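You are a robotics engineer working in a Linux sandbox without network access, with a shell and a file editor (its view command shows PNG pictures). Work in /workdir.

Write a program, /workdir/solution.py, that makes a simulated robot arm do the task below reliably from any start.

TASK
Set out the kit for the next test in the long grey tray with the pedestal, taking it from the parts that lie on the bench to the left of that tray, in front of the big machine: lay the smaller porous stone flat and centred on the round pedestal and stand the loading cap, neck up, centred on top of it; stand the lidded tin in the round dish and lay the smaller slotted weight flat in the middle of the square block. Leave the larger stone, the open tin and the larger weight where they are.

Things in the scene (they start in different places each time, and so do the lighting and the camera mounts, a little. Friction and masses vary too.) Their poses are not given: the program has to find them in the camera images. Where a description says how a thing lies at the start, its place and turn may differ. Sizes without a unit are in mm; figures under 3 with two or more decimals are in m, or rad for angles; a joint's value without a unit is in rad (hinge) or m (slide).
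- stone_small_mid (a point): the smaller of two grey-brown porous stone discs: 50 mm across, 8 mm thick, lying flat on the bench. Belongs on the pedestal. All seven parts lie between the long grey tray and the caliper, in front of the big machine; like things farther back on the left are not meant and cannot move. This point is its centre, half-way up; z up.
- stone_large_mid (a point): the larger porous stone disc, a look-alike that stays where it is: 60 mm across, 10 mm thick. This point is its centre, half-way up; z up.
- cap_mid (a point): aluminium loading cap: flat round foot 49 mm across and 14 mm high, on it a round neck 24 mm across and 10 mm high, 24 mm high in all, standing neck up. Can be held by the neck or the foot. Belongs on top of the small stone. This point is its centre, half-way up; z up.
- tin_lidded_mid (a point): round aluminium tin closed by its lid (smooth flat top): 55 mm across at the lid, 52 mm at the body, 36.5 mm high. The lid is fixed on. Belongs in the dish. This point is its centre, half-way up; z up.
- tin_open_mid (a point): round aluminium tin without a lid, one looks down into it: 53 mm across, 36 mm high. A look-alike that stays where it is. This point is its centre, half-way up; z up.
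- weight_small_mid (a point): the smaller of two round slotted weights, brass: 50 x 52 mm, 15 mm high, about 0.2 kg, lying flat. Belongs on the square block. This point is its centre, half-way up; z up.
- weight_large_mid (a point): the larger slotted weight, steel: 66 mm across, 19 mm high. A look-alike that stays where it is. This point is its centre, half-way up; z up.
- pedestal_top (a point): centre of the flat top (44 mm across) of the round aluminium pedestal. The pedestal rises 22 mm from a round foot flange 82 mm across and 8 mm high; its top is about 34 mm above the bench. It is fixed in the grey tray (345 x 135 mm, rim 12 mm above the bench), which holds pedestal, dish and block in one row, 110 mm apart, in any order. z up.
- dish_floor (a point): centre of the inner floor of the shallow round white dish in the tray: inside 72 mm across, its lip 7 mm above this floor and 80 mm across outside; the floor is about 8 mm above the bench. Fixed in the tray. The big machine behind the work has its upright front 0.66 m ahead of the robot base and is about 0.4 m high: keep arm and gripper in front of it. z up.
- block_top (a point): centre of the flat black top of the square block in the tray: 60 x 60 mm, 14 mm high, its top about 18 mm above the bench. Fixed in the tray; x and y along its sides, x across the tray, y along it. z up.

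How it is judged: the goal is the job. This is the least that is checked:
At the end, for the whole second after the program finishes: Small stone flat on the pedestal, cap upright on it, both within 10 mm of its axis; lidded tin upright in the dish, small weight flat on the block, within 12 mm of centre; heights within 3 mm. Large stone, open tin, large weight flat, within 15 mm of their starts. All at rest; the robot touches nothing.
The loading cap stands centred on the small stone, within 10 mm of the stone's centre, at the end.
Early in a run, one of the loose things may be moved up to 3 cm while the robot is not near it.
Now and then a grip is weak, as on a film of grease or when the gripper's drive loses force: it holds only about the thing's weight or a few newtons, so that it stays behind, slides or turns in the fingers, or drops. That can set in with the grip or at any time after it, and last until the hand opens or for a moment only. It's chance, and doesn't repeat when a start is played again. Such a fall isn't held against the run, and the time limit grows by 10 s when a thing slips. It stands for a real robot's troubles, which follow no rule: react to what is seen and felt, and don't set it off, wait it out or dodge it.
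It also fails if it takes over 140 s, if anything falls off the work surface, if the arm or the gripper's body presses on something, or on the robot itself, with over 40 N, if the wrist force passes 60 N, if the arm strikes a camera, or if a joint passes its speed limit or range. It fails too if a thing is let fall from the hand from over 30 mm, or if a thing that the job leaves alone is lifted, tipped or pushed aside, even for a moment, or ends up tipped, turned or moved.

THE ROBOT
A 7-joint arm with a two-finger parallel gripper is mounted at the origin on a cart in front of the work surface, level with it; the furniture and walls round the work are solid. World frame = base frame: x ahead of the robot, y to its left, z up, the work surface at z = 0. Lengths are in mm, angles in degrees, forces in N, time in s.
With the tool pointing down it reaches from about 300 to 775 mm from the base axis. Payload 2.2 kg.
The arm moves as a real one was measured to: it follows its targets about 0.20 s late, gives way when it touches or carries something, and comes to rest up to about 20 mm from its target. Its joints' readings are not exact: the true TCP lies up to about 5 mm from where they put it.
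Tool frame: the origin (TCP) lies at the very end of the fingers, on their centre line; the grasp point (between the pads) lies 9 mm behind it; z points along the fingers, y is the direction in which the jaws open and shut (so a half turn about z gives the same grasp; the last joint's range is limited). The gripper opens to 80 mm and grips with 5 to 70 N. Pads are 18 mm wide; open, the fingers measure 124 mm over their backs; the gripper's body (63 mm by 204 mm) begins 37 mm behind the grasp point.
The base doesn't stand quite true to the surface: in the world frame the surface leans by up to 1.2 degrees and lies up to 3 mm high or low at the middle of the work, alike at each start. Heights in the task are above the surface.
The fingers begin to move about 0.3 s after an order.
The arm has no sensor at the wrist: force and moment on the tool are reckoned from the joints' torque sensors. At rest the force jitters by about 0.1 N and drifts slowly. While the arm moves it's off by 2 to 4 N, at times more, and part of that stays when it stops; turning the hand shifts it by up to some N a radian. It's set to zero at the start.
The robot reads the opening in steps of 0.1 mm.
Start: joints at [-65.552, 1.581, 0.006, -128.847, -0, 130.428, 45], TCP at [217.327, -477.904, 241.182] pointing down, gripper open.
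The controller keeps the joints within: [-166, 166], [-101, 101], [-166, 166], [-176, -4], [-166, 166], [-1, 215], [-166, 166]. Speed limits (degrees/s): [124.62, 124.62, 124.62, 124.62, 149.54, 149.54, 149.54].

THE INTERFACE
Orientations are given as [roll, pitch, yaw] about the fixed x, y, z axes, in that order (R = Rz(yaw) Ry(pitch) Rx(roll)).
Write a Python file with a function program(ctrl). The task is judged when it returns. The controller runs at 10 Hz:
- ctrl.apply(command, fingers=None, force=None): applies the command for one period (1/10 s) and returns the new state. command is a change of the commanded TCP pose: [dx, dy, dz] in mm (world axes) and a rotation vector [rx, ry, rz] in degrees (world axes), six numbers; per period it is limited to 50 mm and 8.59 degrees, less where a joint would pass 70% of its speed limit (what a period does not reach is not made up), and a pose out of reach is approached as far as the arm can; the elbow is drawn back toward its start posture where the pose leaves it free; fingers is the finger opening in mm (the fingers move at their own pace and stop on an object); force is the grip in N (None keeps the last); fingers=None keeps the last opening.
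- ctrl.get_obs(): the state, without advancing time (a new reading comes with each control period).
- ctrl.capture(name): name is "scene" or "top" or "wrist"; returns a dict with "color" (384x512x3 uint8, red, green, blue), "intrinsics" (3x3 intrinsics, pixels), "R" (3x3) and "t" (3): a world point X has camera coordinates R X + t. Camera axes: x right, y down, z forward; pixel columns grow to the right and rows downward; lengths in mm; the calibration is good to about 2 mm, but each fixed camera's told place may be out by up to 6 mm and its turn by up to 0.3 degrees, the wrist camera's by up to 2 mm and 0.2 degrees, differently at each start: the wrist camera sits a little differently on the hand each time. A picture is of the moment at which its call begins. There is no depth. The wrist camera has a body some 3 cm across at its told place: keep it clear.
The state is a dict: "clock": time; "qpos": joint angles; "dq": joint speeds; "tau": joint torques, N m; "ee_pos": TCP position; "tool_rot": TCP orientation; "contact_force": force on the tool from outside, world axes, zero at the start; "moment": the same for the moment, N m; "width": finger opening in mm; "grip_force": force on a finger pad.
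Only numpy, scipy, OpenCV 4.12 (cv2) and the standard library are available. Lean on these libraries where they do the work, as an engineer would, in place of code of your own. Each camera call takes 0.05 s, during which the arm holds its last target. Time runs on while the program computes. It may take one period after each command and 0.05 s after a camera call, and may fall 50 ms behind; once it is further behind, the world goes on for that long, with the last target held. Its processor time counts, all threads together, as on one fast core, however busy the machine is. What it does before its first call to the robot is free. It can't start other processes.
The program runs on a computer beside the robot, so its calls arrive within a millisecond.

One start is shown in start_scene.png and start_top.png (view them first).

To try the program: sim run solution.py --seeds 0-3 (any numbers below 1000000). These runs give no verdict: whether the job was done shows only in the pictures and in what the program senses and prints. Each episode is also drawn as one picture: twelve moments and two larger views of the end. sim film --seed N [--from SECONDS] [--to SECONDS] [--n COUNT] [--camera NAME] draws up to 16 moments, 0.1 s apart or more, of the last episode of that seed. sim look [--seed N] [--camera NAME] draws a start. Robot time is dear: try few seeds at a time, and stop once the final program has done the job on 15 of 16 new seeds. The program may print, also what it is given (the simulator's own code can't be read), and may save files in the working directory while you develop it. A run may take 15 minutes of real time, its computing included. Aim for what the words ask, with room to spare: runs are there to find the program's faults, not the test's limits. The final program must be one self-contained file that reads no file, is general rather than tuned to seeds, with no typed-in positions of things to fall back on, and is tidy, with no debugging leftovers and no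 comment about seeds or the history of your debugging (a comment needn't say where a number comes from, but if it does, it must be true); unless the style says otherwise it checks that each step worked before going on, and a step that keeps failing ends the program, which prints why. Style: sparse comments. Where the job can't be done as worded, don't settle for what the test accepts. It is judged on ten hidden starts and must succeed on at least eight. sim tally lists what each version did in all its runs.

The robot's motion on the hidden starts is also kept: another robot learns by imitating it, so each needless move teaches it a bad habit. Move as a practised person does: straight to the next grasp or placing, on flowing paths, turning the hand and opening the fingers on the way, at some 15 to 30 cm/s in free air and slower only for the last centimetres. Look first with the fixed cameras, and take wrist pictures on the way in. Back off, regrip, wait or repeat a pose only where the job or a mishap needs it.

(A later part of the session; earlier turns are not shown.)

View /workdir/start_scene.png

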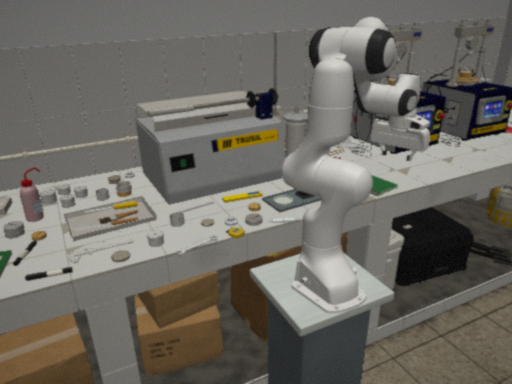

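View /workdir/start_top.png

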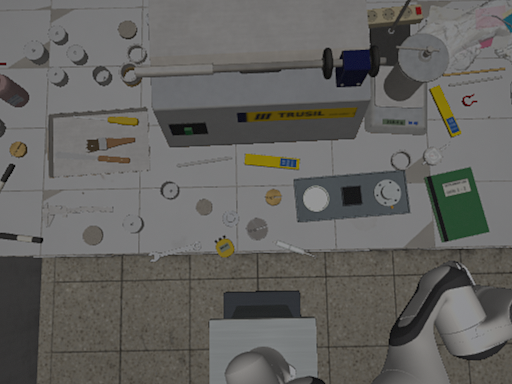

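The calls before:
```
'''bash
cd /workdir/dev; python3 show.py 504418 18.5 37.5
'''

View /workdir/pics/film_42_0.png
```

```text
18.57 [ 535.1 -174.5   20.4] tg [ 531.8 -169.5   38.   165. ] off [-4.9  1.1  2.5] F-1.7 w77.0 g0 None 0ms
18.67 [ 536.  -174.8   22.2] tg [ 531.6 -167.1   50.   165. ] off [-4.1  0.1  0.3] F-3.1 w77.0 g0 None 0ms
18.77 [ 538.8 -174.9   28.7] tg [ 531.  -161.2   63.2  165.1] off [-2.9 -1.4 -2.9] F-2.7 w77.0 g0 None 0ms
18.87 [ 540.9 -172.5   40.3] tg [ 530.  -150.3   75.5  165.3] off [-0.3 -3.6 -6.1] F-1.5 w77.0 g0 None 0ms
18.97 [ 541.7 -165.4   55.8] tg [ 528.4 -133.6   85.4  165.6] off [ 2.9 -6.2 -8.4] F-1.1 w77.0 g0 None 0ms
19.07 [ 540.6 -151.4   72.1] tg [ 526.4 -111.4   92.6  166.1] off [ 6.1 -8.5 -9.4] F-0.5 w77.0 g0 72 0ms
19.17 [ 537.8 -129.9   86. ] tg [523.9 -85.3  96.9 166.7] off [ 8.9 -9.6 -9.3] F-0.2 w77.0 g0 72 0ms
19.27 [ 533.2 -102.7   95.5] tg [521.3 -57.3  99.  167.4] off [11.1 -8.9 -8.6] F-0.8 w77.0 g0 72 0ms
19.37 [527.3 -72.8 100.4] tg [518.6 -28.5  99.8 168.1] off [12.4 -6.7 -8.2] F-1.5 w73.0 g0 72 0ms
19.47 [520.4 -43.2 102. ] tg [515.9   0.3  99.9 168.7] off [12.6 -3.8 -8.4] F-0.0 w72.1 g0 72 0ms
19.57 [514.2 -15.4 102.4] tg [513.2  29.2 100.  169.4] off [11.7 -1.5 -9.2] F-0.6 w72.0 g0 72 0ms
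19.67 [509.5  10.8 102.7] tg [510.5  58.  100.  170.1] off [10.1 -0.8 -9.9] F-0.2 w72.0 g0 72 0ms
19.77 [506.6  37.1 103.6] tg [507.8  86.9 100.  170.7] off [  8.7  -1.6 -10.1] F-0.9 w72.0 g0 72 0ms
19.87 [504.   64.8 104.4] tg [505.1 115.8 100.  171.4] off [ 7.6 -3.4 -9.7] F-1.3 w72.0 g0 72 0ms
       PIC large stone [433.5 167.1  -2.1] s1.00 c1.00 | large weight [524.3 124.7  -0. ] s0.93 c0.95 | cap [553.6  15.3  -5.3] s0.73 c1.00
20.02 [497.1 106.7 104.8] tg [502.4 144.6  99.6 172.1] off [ 6.6 -5.1 -8.7] F-1.8 w72.0 g0 72 24ms
20.12 [493.2 129.1 105.9] tg [499.7 173.3  99.1 172.7] off [ 3.5 -4.9 -7.4] F-1.2 w72.0 g0 72 0ms
20.22 [491.  152.5 107.9] tg [497.1 201.4  98.3 173.4] off [ 0.3 -6.6 -5.7] F-0.9 w72.0 g0 72 0ms
       PIC stone [486.2 320.3   1.9] s0.96 c0.75 | open tin [429.6 255.4  -0.7] s0.98 c1.00
20.37 [489.7 191.4 108.9] tg [494.6 228.3  96.3 174. ] off [-2.2 -9.1 -3.2] F0.6 w72.0 g0 72 15ms
20.47 [488.8 213.4 107. ] tg [492.4 252.8  92.2 174.5] off [-4.2 -9.2 -0.2] F-0.3 w72.0 g0 72 0ms
20.57 [488.6 235.7 103.2] tg [490.5 273.9  85.5 174.8] off [ -5.8 -10.3   2.1] F-0.1 w72.0 g0 72 0ms
       PIC stone [487.7 320.4   2.1] s0.97 c1.00
20.72 [487.6 268.4  93.2] tg [489.3 291.1  76.  174.9] off [ -6.8 -11.5   3.8] F0.3 w72.0 g0 72 12ms
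20.82 [486.9 284.9  85. ] tg [488.4 303.7  64.6 175. ] off [ -7.8 -10.9   4.6] F0.6 w72.0 g0 72 0ms
20.92 [486.2 298.8  75.2] tg [487.9 312.1  52.4 175. ] off [ -8.6 -11.    5.2] F-1.4 w72.0 g0 72 0ms
       PIC stone [488.4 320.2   3. ] s1.00 c1.00 | large stone [437.  166.1  -0.6] s0.98 c0.71
21.07 [485.6 313.2  58.1] tg [487.8 316.8  41.  175. ] off [ -9.4 -11.2   5.6] F0.5 w72.0 g0 72 16ms
21.17 [486.1 318.   47.8] tg [487.9 319.1  31.2 175. ] off [-10.2 -11.3   5.3] F0.8 w72.0 g0 72 0ms
21.27 [487.7 320.9  38.1] tg [488.  320.   23.4 175. ] off [-10.5 -11.9   5.3] F0.1 w72.0 g0 72 0ms
21.37 [489.4 322.8  28.8] tg [488.1 320.3  17.6 175. ] off [-10.  -12.5   5.5] F1.3 w72.0 g0 72 0ms
21.47 [490.3 324.   20.5] tg [488.1 320.3  13.5 175. ] off [ -9.2 -12.6   5.6] F-1.5 w72.0 g0 72 0ms
21.57 [490.5 324.8  13.8] tg [488.1 320.3  10.5 175. ] off [ -8.4 -12.2   5.4] F-1.9 w72.0 g0 72 1ms
21.67 [490.3 325.1   9.1] tg [488.1 320.3   7.9 175. ] off [ -7.9 -11.4   5. ] F-1.8 w72.0 g0 72 0ms
21.77 [490.3 325.    6.1] tg [488.1 320.3   5.3 175. ] off [ -7.5 -10.4   4.7] F1.3 w72.0 g1 72 0ms
21.87 [490.8 325.2   6. ] tg [488.1 320.3   2.8 175. ] off [-7.  -9.4  4.6] F7.4 w72.0 g4 72 0ms
21.97 [490.9 325.2   6. ] tg [488.1 320.3   8.5 175. ] off [-6.2 -8.1  5. ] F8.6 w71.9 g4 0 1ms
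22.07 [490.9 325.2   6. ] tg [488.1 320.3   8.5 175. ] off [-5.5 -6.8  5.9] F7.1 w71.9 g3 0 0ms
22.17 [490.9 325.2   6. ] tg [488.1 320.3   8.5 175. ] off [-5.5 -6.8  5.9] F7.0 w71.9 g3 0 0ms
22.27 [491.6 325.4   6.1] tg [488.1 320.3   8.5 175. ] off [-5.5 -6.8  5.9] F-0.4 w65.8 g0 0 0ms
22.37 [492.9 324.3   6. ] tg [488.1 320.3   8.5 175. ] off [-5.5 -6.8  5.9] F0.4 w56.3 g0 0 0ms
22.47 [493.5 323.4   5.9] tg [488.1 320.3   8.5 175. ] off [-5.5 -6.8  5.9] F0.5 w48.7 g30 0 0ms
22.57 [493.6 323.2   5.9] tg [488.1 320.3   8.5 175. ] off [-5.5 -6.8  5.9] F2.3 w48.7 g30 0 0ms
       PIC stone [488.7 324.    3.8] s1.00 c0.73
22.72 [493.6 323.3   5.9] tg [488.1 320.2  11.  175. ] off [-5.5 -6.8  5.9] F4.5 w48.7 g31 None 13ms
22.82 [493.6 323.3   5.9] tg [488.1 319.7  15.7 175. ] off [-3.  -5.7  4.3] F2.7 w48.7 g30 None 0ms
22.92 [493.8 323.4   6.1] tg [488.2 317.7  23.8 175. ] off [-1.4 -4.9  2.7] F-0.7 w48.7 g30 None 0ms
23.02 [493.6 323.1   7.5] tg [488.4 312.7  34.6 174.9] off [-0.2 -4.   0.6] F-1.1 w48.7 g30 None 0ms
23.12 [493.9 321.8  13.2] tg [488.7 303.   45.8 174.7] off [ 1.1 -2.6 -2.6] F-2.1 w48.7 g30 None 0ms
23.22 [495.  317.8  23.8] tg [489.1 287.4  55.7 174.2] off [ 2.5 -0.3 -6. ] F-0.9 w48.7 g30 None 0ms
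23.32 [496.1 307.7  37.3] tg [489.8 266.   63.1 173.4] off [ 4.5  2.7 -8.4] F-1.5 w48.7 g30 None 0ms
23.42 [497.3 289.5  51. ] tg [490.6 240.4  67.8 172.4] off [ 6.6  5.5 -9.6] F-0.4 w48.7 g30 None 0ms
23.52 [498.3 263.6  62.1] tg [491.4 212.4  70.1 171.4] off [ 9.   6.9 -9.8] F0.0 w48.7 g30 None 0ms
23.62 [497.8 232.5  69.1] tg [492.3 183.7  71.  170.3] off [11.3  6.3 -9.5] F-1.6 w48.7 g30 None 0ms
23.72 [495.5 200.1  72.3] tg [493.2 154.7  71.3 169.2] off [12.9  4.  -9.5] F-1.1 w48.7 g30 None 0ms
23.82 [492.  169.4  73.4] tg [494.  125.7  71.3 168.1] off [ 13.2   1.2 -10. ] F-1.4 w48.7 g30 None 0ms
23.92 [489.6 141.6  74. ] tg [494.9  96.8  71.3 167. ] off [ 12.1  -0.7 -10.7] F-1.3 w48.7 g30 None 0ms
24.02 [488.6 115.3  74.6] tg [495.8  67.8  71.3 165.9] off [ 10.5  -0.8 -11. ] F-1.6 w48.7 g30 None 0ms
24.12 [489.2  88.4  75.4] tg [496.7  38.8  71.3 164.8] off [  8.9   0.5 -10.8] F0.3 w48.7 g30 None 0ms
24.22 [490.6  59.5  76.1] tg [497.6   9.8  71.3 163.7] off [  7.6   2.3 -10.1] F-0.7 w48.7 g30 None 0ms
24.32 [492.1  29.   76.5] tg [498.4 -19.2  71.3 162.6] off [ 6.6  3.5 -9. ] F-0.1 w48.7 g30 None 1ms
24.42 [493.2  -2.2  76.6] tg [499.3 -48.2  71.3 161.5] off [ 5.7  3.6 -7.8] F-0.5 w48.7 g30 None 0ms
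24.52 [492.6 -32.6  77. ] tg [500.2 -77.1  71.3 160.4] off [ 4.5  3.1 -6.5] F-0.9 w48.7 g30 None 0ms
       PIC stone [488.5 -31.   74.2] s1.00 c0.75
24.67 [489.7 -73.3  77.9] tg [ 500.9 -105.8   71.4  159.3] off [ 2.5  2.4 -5.1] F-1.3 w48.7 g30 None 8ms
24.77 [489.4 -93.4  79. ] tg [ 501.7 -133.8   71.4  158.3] off [-1.6  1.2 -3.2] F-1.3 w48.7 g30 None 0ms
24.87 [ 491.8 -114.4   79.7] tg [ 502.4 -160.6   71.2  157.2] off [-5.  3. -1.] F-1.1 w48.7 g30 None 0ms
       PIC stone [ 487.3 -112.4   77.7] s0.89 c0.73 | pedestal [ 505.2 -279.8   25.9] s0.85 c0.74 | cap [549.1  17.7  -3.7] s0.76 c1.00
25.02 [ 497.4 -150.7   78.4] tg [ 503.6 -185.7   70.6  156.4] off [-7.   5.9  1.1] F-0.8 w48.7 g30 None 22ms
25.12 [ 499.7 -172.2   75.9] tg [ 504.6 -208.3   69.5  155.7] off [-7.6  6.2  2.8] F-0.8 w48.7 g30 None 0ms
25.22 [ 501.8 -194.1   73.2] tg [ 505.4 -228.3   67.6  155.3] off [-8.1  6.9  3.7] F-0.3 w48.7 g30 None 0ms
       PIC stone [ 497.2 -191.6   71.4] s0.94 c0.75 | pedestal [ 503.2 -278.1   25.9] s0.96 c0.62
25.37 [ 504.  -225.3   69. ] tg [ 506.1 -245.5   64.7  155.1] off [-8.6  7.4  4.1] F-0.2 w48.7 g30 None 12ms
25.47 [ 505.  -240.8   66.1] tg [ 506.7 -259.6   60.6  155. ] off [-9.1  6.1  4. ] F-0.5 w48.7 g30 None 0ms
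25.57 [ 506.3 -254.3   63. ] tg [ 507.1 -270.    55.2  155. ] off [-9.5  6.   3.9] F-1.1 w48.7 g30 None 1ms
       PIC stone [ 502.  -252.    60.8] s1.00 c0.75 | pedestal [ 501.7 -276.9   25.9] s1.00 c0.61 | weight [ 476.1 -381.2    8.3] s0.53 c0.80 | tin [ 527.8 -173.     4.7] s1.00 c1.00
25.72 [ 507.6 -271.5   56.8] tg [ 507.1 -276.1   49.   155. ] off [-9.6  6.2  4. ] F1.4 w48.7 g30 None 27ms
25.82 [ 508.  -278.5   52. ] tg [ 507.  -278.9   42.9  155. ] off [-9.4  5.5  3.9] F0.0 w48.7 g30 None 0ms
25.92 [ 508.2 -282.3   46.4] tg [ 506.9 -279.8   37.9  155. ] off [-9.2  5.   3.7] F-0.2 w48.7 g30 None 0ms
       PIC stone [ 504.1 -280.1   44.1] s0.94 c0.75 | pedestal [ 501.1 -276.1   26.5] s1.00 c0.78 | weight [ 474.5 -377.9   11. ] s0.71 c0.87
26.07 [ 508.1 -283.6   38. ] tg [ 506.6 -279.6   34.2  155. ] off [-9.   4.8  3.4] F0.8 w48.7 g30 None 18ms
26.17 [ 508.2 -283.1   34.2] tg [ 506.3 -279.4   34.3  155. ] off [-8.7  5.1  2.6] F-0.8 w48.7 g30 None 0ms
26.27 [ 508.2 -282.4   32.1] tg [ 506.2 -279.2   34.3  155. ] off [-8.3  5.2  2. ] F-1.5 w48.7 g30 None 0ms
       PIC stone [ 504.6 -280.4   28.9] s0.91 c0.75 | pedestal [ 501.  -276.    26.8] s1.00 c0.66
26.42 [ 508.6 -282.1   31.8] tg [ 506.1 -279.1   34.3  155. ] off [-7.8  5.2  1.6] F-1.3 w48.7 g30 None 14ms
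26.52 [ 509.1 -282.4   32. ] tg [ 505.9 -278.9   34.6  155. ] off [-7.   4.5  1.7] F-1.0 w48.7 g30 None 0ms
26.62 [ 509.8 -282.7   32.2] tg [ 505.8 -278.8   34.7  155. ] off [-6.1  3.4  1.6] F-1.9 w48.7 g30 None 0ms
       PIC stone [ 505.5 -280.5   30.3] s0.77 c0.75 | pedestal [ 501.  -276.    26.8] s1.00 c0.72 | weight [ 475.2 -381.     7.8] s0.65 c0.71
26.77 [ 511.  -282.5   32.5] tg [ 505.7 -278.7   34.8  155. ] off [-4.9  2.2  1.4] F-1.7 w48.7 g30 None 19ms
26.87 [ 511.3 -282.1   32.3] tg [ 505.7 -278.6   34.7  155. ] off [-3.1  1.   1. ] F-1.4 w48.7 g30 None 0ms
26.97 [ 511.  -281.3   31.5] tg [ 505.7 -278.6   34.6  155. ] off [-1.5  0.2  0.3] F-1.2 w48.7 g30 None 1ms
       PIC stone [ 506.2 -278.8   30.6] s0.80 c0.73 | pedestal [ 501.1 -276.    26.8] s1.00 c0.72 | weight [ 475.4 -379.7    9.3] s0.52 c0.71
27.12 [ 510.1 -280.4   30.4] tg [ 505.8 -278.5   34.5  155. ] off [-0.2 -0.4 -0.6] F-0.6 w48.7 g30 None 19ms
27.22 [ 509.9 -280.4   30.4] tg [ 505.9 -278.6   34.2  155. ] off [ 0.9 -0.8 -1.9] F-0.6 w48.7 g30 None 0ms
27.32 [ 509.2 -280.1   30.4] tg [ 506.1 -278.6   33.9  155. ] off [ 2.  -1.4 -3. ] F-1.6 w48.7 g30 None 0ms
       PIC stone [ 504.9 -278.    28. ] s0.91 c0.75 | pedestal [ 501.1 -275.9   26.5] s1.00 c0.56 | weight [ 475.1 -381.1    7.8] s0.51 c0.66
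27.47 [ 507.4 -279.6   30.4] tg [ 506.1 -278.6   33.8  155. ] off [ 2.8 -1.9 -3.9] F-0.7 w48.7 g30 None 18ms
27.57 [ 506.3 -279.3   30.5] tg [ 506.1 -278.6   30.9  155. ] off [ 3.  -2.2 -4.8] F-0.4 w48.7 g30 None 1ms
27.67 [ 505.6 -278.9   30.3] tg [ 506.1 -278.6   28.4  155. ] off [ 2.9 -2.3 -5.4] F-0.5 w48.7 g30 None 0ms
27.77 [ 505.6 -278.8   30.3] tg [ 506.1 -278.5   26.   155. ] off [ 2.7 -2.3 -5.7] F1.1 w48.7 g30 None 0ms
27.87 [ 505.6 -278.8   30.2] tg [ 506.  -278.5   23.6  155. ] off [ 2.7 -2.4 -5.5] F2.6 w48.7 g30 None 0ms
27.97 [ 505.6 -278.8   30.2] tg [ 506.  -278.5   31.7  155. ] off [ 2.7 -2.5 -5.4] F2.5 w48.7 g30 72 0ms
28.07 [ 505.6 -278.9   30.4] tg [ 506.  -278.5   31.7  155. ] off [ 2.7 -2.7 -4.4] F-0.9 w48.7 g30 72 0ms
28.17 [ 505.7 -278.6   30.5] tg [ 506.  -278.5   31.7  155. ] off [ 2.7 -2.7 -4.4] F-0.9 w48.7 g30 72 0ms
28.27 [ 505.7 -278.3   30.5] tg [ 506.  -278.5   31.7  155. ] off [ 2.7 -2.7 -4.4] F-0.9 w54.9 g0 72 0ms
       PIC stone [ 501.5 -276.1   27.5] s0.94 c0.79
28.42 [ 505.8 -278.3   30.9] tg [ 506.1 -278.4   34.3  155. ] off [ 2.7 -2.7 -4.4] F-0.7 w69.0 g0 None 14ms
28.52 [ 505.9 -278.4   31.3] tg [ 506.2 -277.8   38.9  155. ] off [ 2.6 -2.5 -5.1] F-0.9 w71.6 g0 None 0ms
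28.62 [ 506.5 -278.6   33.1] tg [ 506.5 -275.7   47.1  155. ] off [ 2.5 -2.6 -6. ] F-1.6 w71.9 g0 None 0ms
28.72 [ 508.1 -278.5   37.4] tg [ 507.2 -270.4   57.9  155. ] off [ 2.7 -3.  -7.1] F-1.9 w72.0 g0 None 0ms
28.82 [ 509.8 -276.5   45.1] tg [ 508.7 -260.4   69.2  155. ] off [ 3.5 -3.8 -8.4] F-2.9 w72.0 g0 None 1ms
28.92 [ 511.5 -271.4   56. ] tg [ 511.1 -244.5   79.1  155. ] off [ 4.6 -5.2 -9.4] F-1.3 w72.0 g0 None 0ms
29.02 [ 513.4 -261.3   68.5] tg [ 514.2 -223.    86.5  155. ] off [ 5.7 -6.9 -9.9] F-1.2 w72.0 g0 None 1ms
29.12 [ 516.2 -243.9   80.4] tg [ 518.  -197.5   91.1  155. ] off [ 6.7 -8.7 -9.5] F0.4 w72.0 g0 71.0 0ms
29.22 [ 519.7 -219.    89.3] tg [ 522.1 -169.7   93.4  155. ] off [ 7.8 -9.5 -8.7] F-0.9 w72.0 g0 71.0 1ms
29.32 [ 523.1 -189.    94.5] tg [ 526.3 -141.3   94.1  155. ] off [ 9.1 -8.7 -8. ] F-0.1 w72.0 g0 71.0 0ms
       PIC tin [ 528.9 -173.8    5.2] s0.94 c1.00 | stone [ 503.  -279.4   25.8] s0.90 c0.78
29.47 [ 525.9 -144.    96.5] tg [ 530.5 -112.8   94.   155. ] off [10.2 -6.5 -7.7] F-1.1 w71.1 g0 71.0 15ms
29.57 [ 526.2 -122.    96.2] tg [534.6 -84.7  92.9 155. ] off [10.2 -2.1 -8.3] F0.3 w71.0 g0 71.0 0ms
29.67 [ 527.3 -101.6   95.8] tg [538.6 -58.1  90.  155. ] off [ 8.8 -1.6 -8.9] F-1.3 w71.0 g0 71.0 0ms
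       PIC cap [548.7  16.3  -3.6] s0.75 c1.00
29.82 [531.2 -68.5  95.1] tg [542.1 -34.3  84.6 155. ] off [ 7.  -3.7 -9. ] F-1.3 w71.0 g0 71.0 12ms
29.92 [533.2 -48.6  95. ] tg [545.  -14.8  76.3 155. ] off [ 5.2 -5.  -7.9] F-0.4 w71.0 g0 71.0 0ms
30.02 [534.7 -28.4  93.3] tg [547.1  -0.4  65.2 155. ] off [ 3.2 -6.4 -5.5] F-0.2 w71.0 g0 71.0 0ms
       PIC cap [549.5  15.5  -1.9] s0.80 c1.00
30.17 [535.6  -1.   82.5] tg [548.5   8.7  52.1 155. ] off [ 0.7 -7.  -2. ] F-0.5 w71.0 g0 71.0 13ms
30.27 [536.    9.8  71.9] tg [549.2  13.5  38.5 155. ] off [-3.1 -5.4  1.1] F1.0 w71.0 g0 71.0 0ms
30.37 [538.   16.   58.6] tg [549.6  15.4  26.2 155. ] off [-6.7 -4.8  3.6] F-0.6 w71.0 g0 71.0 0ms
30.47 [541.1  18.7  43.4] tg [549.6  15.9  16.7 155. ] off [-9.4 -5.   5.4] F0.5 w71.0 g0 71.0 1ms
30.57 [544.4  19.5  28.3] tg [549.7  16.   10.3 155. ] off [-11.1  -5.6   6.3] F-0.7 w71.0 g0 71.0 0ms
30.67 [547.4  19.3  15.5] tg [549.7  16.    6.9 155. ] off [-11.9  -6.3   6.3] F0.2 w71.0 g0 71.0 0ms
30.77 [549.9  19.3   6.6] tg [549.7  16.    5.4 155. ] off [-12.1  -6.7   5.9] F0.1 w71.0 g0 71.0 0ms
30.87 [551.9  19.7   1.8] tg [549.7  16.    5.  155. ] off [-11.9  -6.5   5.3] F0.6 w71.0 g0 71.0 0ms
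30.97 [553.2  20.1   0.9] tg [549.7  16.    4.9 155. ] off [-11.2  -5.7   5.1] F0.1 w71.0 g0 71.0 0ms
31.07 [554.2  20.2   1.4] tg [549.7  16.    4.9 155. ] off [-10.4  -4.5   5.5] F-0.1 w71.0 g0 0 0ms
31.17 [554.4  19.7   1.5] tg [549.7  16.    4.9 155. ] off [-9.3 -3.4  6. ] F0.1 w71.0 g0 0 0ms
31.27 [554.6  18.7   1.5] tg [549.7  16.    4.9 155. ] off [-8.3 -2.5  6.1] F-0.9 w71.0 g0 None 0ms
31.37 [554.7  17.5   1.4] tg [549.7  16.    4.9 155. ] off [-7.1 -2.   5.7] F-0.5 w64.8 g0 0 0ms
31.47 [554.7  16.8   1.3] tg [549.7  16.    4.9 155. ] off [-7.1 -2.   5.7] F-0.6 w55.3 g0 0 0ms
31.57 [554.7  16.3   1.2] tg [549.7  16.    4.9 155. ] off [-7.1 -2.   5.7] F0.0 w46.5 g30 0 0ms
31.67 [554.7  16.3   1.1] tg [549.7  16.    4.9 155. ] off [-7.1 -2.   5.7] F0.8 w46.4 g30 0 0ms
       PIC cap [550.8  18.3  -1.1] s0.87 c0.82
31.82 [555.1  16.2   1.3] tg [549.7  15.9   7.4 155. ] off [-7.1 -2.   5.7] F0.9 w44.7 g30 None 13ms
31.92 [555.2  16.1   1.3] tg [549.6  15.5  12.2 155. ] off [-4.6 -1.9  4.1] F0.7 w44.6 g30 None 0ms
32.02 [555.3  16.1   1.5] tg [549.4  13.9  20.9 155. ] off [-3.1 -1.8  2.5] F-0.4 w44.6 g30 None 0ms
32.12 [557.1  15.3   4.6] tg [548.8   9.9  32.9 155. ] off [-1.7 -1.6  0.1] F-1.4 w35.3 g0 None 0ms
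32.22 [558.4  13.8  11.9] tg [548.3   7.   41.2 155. ] off [ 0.7 -1.3 -2.9] F-1.9 w15.2 g0 71.0 0ms
32.32 [558.1  11.6  22.6] tg [548.    5.1  49.3 155. ] off [ 3.5 -0.8 -5.5] F-1.4 w2.1 g0 None 0ms
32.42 [556.4   9.1  34.9] tg [547.9   3.9  57.8 155. ] off [ 5.9 -0.4 -7.3] F-1.9 w0.4 g0 None 0ms
32.52 [554.    6.2  47.2] tg [547.8   3.1  68.8 155. ] off [ 7.6 -0.  -8.2] F-1.3 w6.6 g0 None 0ms
32.62 [551.5   3.4  59.1] tg [547.9   3.1  81.9 155. ] off [ 8.7 -0.  -8.7] F-0.4 w16.2 g0 None 0ms
32.72 [549.5   1.5  71.4] tg [548.4   4.3  95.2 155. ] off [ 9.1 -0.4 -9.4] F-0.2 w26.1 g0 None 0ms
32.82 [548.5   1.   84.6] tg [549.5   7.1 107.1 155. ] off [  9.3  -1.  -10.1] F-0.8 w36.1 g0 None 0ms
32.92 [548.5   1.7  98.5] tg [550.8  10.7 116.4 155. ] off [  9.4  -1.7 -10.5] F-0.5 w46.1 g0 None 0ms
33.02 [548.7   4.2 111.5] tg [551.9  13.8 123.  155. ] off [  9.5  -2.5 -10.4] F-0.5 w56.1 g0 None 0ms
33.12 [548.7   7.8 121.9] tg [552.7  15.9 127.  155. ] off [ 9.4 -3.2 -9.7] F0.0 w66.2 g0 None 0ms
33.22 [548.4  11.1 129. ] tg [553.1  16.9 128.9 155. ] off [ 8.8 -3.5 -8.9] F-0.7 w70.5 g0 None 0ms
33.32 [548.1  13.6 132.4] tg [553.2  17.2 129.6 155. ] off [ 7.7 -3.8 -8.2] F-0.3 w70.9 g0 None 0ms
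33.42 [547.8  14.9 133.1] tg [553.2  17.3 129.8 155. ] off [ 6.4 -4.3 -8. ] F-0.6 w71.0 g0 None 0ms
33.52 [547.6  15.4 133. ] tg [553.2  17.3 129.9 155. ] off [ 4.9 -5.  -8.3] F-1.2 w71.0 g0 None 0ms
       PIC cap [537.2  -4.7  -5.9] s0.10 c1.00 | cap [496.6  40.3   6.1] s0.82 c1.00 | cap [496.7  40.    5. ] s0.82 c1.00 | cap [487.6  40.1  43.9] s0.27 c1.00 | cap [ 518.9 -122.5   38.1] s0.24 c1.00 | cap [510.3 100.6  70.7] s0.25 c1.00 | cap [ 518.7 -122.4   38.3] s0.23 c1.00 | cap [532.7 -77.1   1.1] s0.19 c1.00 | cap [490.9 112.9  48.4] s0.22 c1.00 | cap [ 527.6 -134.2   25.4] s0.30 c1.00 | cap [539.2 -90.  -17.2] s0.18 c1.00
33.83 [547.5  16.1 133. ] tg [552.1  17.8 129.4 154.4] off [ 3.2 -5.9 -8.6] F-1.2 w71.0 g0 None 206ms
       PIC cap [496.4  40.4   6.2] s0.86 c1.00 | large weight [523.5 122.8  -1. ] s0.92 c1.00 | tin [ 532.9 -177.2    5. ] s0.95 c0.84
33.98 [547.4  16.9 133. ] tg [549.8  18.6 128.5 153.3] off [ 1.  -6.6 -7.7] F-1.3 w71.0 g0 None 26ms
34.08 [547.4  17.8 133. ] tg [546.   20.  126.7 150.9] off [-0.4 -6.8 -6.7] F-1.0 w71.0 g0 None 1ms
34.18 [547.3  19.5 133. ] tg [540.4  22.2 124.1 147.1] off [-1.  -6.8 -5.5] F-0.4 w71.0 g0 None 0ms
       PIC cap [496.2  40.7   6.2] s0.90 c1.00
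34.33 [544.5  23.5 130.9] tg [533.3  25.1 120.4 142. ] off [-0.6 -6.5 -4. ] F-0.9 w71.0 g0 None 15ms
34.43 [540.2  25.7 127.5] tg [525.2  28.3 115.3 136.4] off [ 0.3 -5.5 -2.5] F0.5 w71.0 g0 None 0ms
34.53 [534.2  27.9 121.9] tg [517.2  31.5 108.2 130.8] off [ 0.9 -4.8 -1.4] F0.3 w71.0 g0 None 0ms
       PIC cap [496.1  40.    1.6] s0.89 c1.00
34.68 [522.9  31.7 110.7] tg [510.1  34.5  97.4 126. ] off [ 1.6 -4.5 -0.9] F1.5 w71.0 g0 71.0 13ms
34.78 [516.1  34.1 104. ] tg [504.3  37.   83.2 122.6] off [ 1.6 -4.  -1.4] F0.1 w71.0 g0 71.0 1ms
34.88 [509.   36.3  95.9] tg [500.2  38.7  66.8 120.8] off [ 1.9 -3.7 -1.1] F0.0 w71.0 g0 71.0 0ms
       PIC cap [496.2  40.4   0. ] s0.92 c1.00 | large weight [523.1 123.5  -0.3] s0.96 c1.00
35.03 [499.1  39.1  78.7] tg [497.8  39.8  49.8 120.2] off [ 1.9 -3.5  0.3] F-0.4 w71.0 g0 71.0 23ms
35.13 [495.1  40.1  66.5] tg [496.8  40.2  35.2 120. ] off [ 0.8 -3.3  1.7] F-0.7 w71.0 g0 71.0 0ms
35.23 [492.8  40.3  52.7] tg [496.5  40.4  24.1 120. ] off [-0.  -3.2  3.3] F0.8 w71.0 g0 71.0 0ms
35.33 [490.4  39.7  37.9] tg [496.4  40.5  16.5 120. ] off [-0.7 -3.4  4.8] F0.2 w71.0 g0 71.0 0ms
35.43 [488.2  39.1  24.6] tg [496.4  40.5  12.2 120. ] off [-2.1 -3.9  5.5] F-1.3 w71.0 g0 71.0 0ms
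35.53 [487.9  38.9  14.9] tg [496.4  40.5  10.2 120. ] off [-4.2 -4.6  5.5] F-0.1 w71.0 g0 71.0 0ms
35.63 [489.7  39.1   9.2] tg [496.4  40.5   9.5 120. ] off [-6.1 -5.2  5.4] F-0.8 w71.0 g0 71.0 0ms
35.73 [492.5  39.6   6.8] tg [496.4  40.5   9.4 120. ] off [-7.1 -5.5  5.5] F0.3 w71.0 g0 71.0 1ms
35.83 [495.3  40.2   6.4] tg [496.4  40.5   9.4 120. ] off [-7.3 -5.6  6. ] F0.3 w71.0 g0 0 0ms
35.93 [497.   40.6   6.5] tg [496.4  40.5   9.4 120. ] off [-6.9 -5.5  6.6] F0.4 w71.0 g0 0 0ms
36.03 [497.5  40.7   6.4] tg [496.4  40.5   9.4 120. ] off [-6.6 -5.4  6.9] F1.3 w71.0 g0 None 0ms
36.13 [497.3  40.7   6.1] tg [496.4  40.5   9.4 120. ] off [-6.4 -5.4  6.8] F1.2 w64.8 g0 0 0ms
36.23 [497.1  40.7   5.7] tg [496.4  40.5   9.4 120. ] off [-6.4 -5.4  6.8] F0.9 w55.3 g0 0 0ms
36.33 [497.1  40.7   5.6] tg [496.4  40.5   9.4 120. ] off [-6.4 -5.4  6.8] F-0.5 w45.5 g15 0 0ms
36.43 [497.1  40.7   5.5] tg [496.4  40.5   9.4 120. ] off [-6.4 -5.4  6.8] F1.1 w44.8 g29 0 0ms
       PIC cap [495.8  41.4  -1. ] s0.91 c0.84 | large weight [522.7 124.9  -0.2] s0.95 c0.67
36.58 [497.1  40.7   5.5] tg [496.4  40.4  11.9 120. ] off [-6.4 -5.4  6.8] F1.2 w44.8 g29 None 20ms
36.68 [497.1  40.7   5.5] tg [496.4  39.9  16.7 120. ] off [-6.2 -5.3  5. ] F0.7 w44.8 g29 None 0ms
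36.78 [497.3  40.7   5.6] tg [496.4  38.3  25.3 120. ] off [-6.  -5.2  3.3] F-1.5 w44.8 g29 None 0ms
36.88 [498.6  40.9   7.1] tg [496.5  34.1  37.1 120. ] off [-5.6 -4.9  0.8] F-2.4 w44.8 g29 None 0ms
36.98 [500.6  41.   12.7] tg [496.7  25.6  49.9 120. ] off [-4.8 -4.1 -2.9] F-4.3 w44.8 g29 None 0ms
37.08 [503.5  38.9  23.9] tg [496.9  11.6  61.6 120. ] off [-3.1 -2.  -6.9] F-3.1 w44.8 g29 None 0ms
37.18 [506.8  30.5  39.6] tg [497.3  -8.1  70.7 120. ] off [ -0.7   1.1 -10.2] F-3.2 w44.8 g29 None 0ms
37.28 [508.5  13.4  56.4] tg [497.8 -32.6  76.9 120. ] off [  2.7   4.  -11.7] F-3.1 w44.8 g29 None 0ms
37.38 [507.6 -11.9  70.9] tg [498.3 -59.9  80.2 120. ] off [  5.9   5.1 -11.8] F-1.9 w44.8 g29 None 1ms
37.48 [504.1 -42.1  80.7] tg [498.9 -88.4  81.6 120. ] off [  8.1   3.8 -10.9] F-1.8 w44.8 g29 None 0ms
       PIC cap [502.5 -41.   74.8] s0.76 c0.83
```

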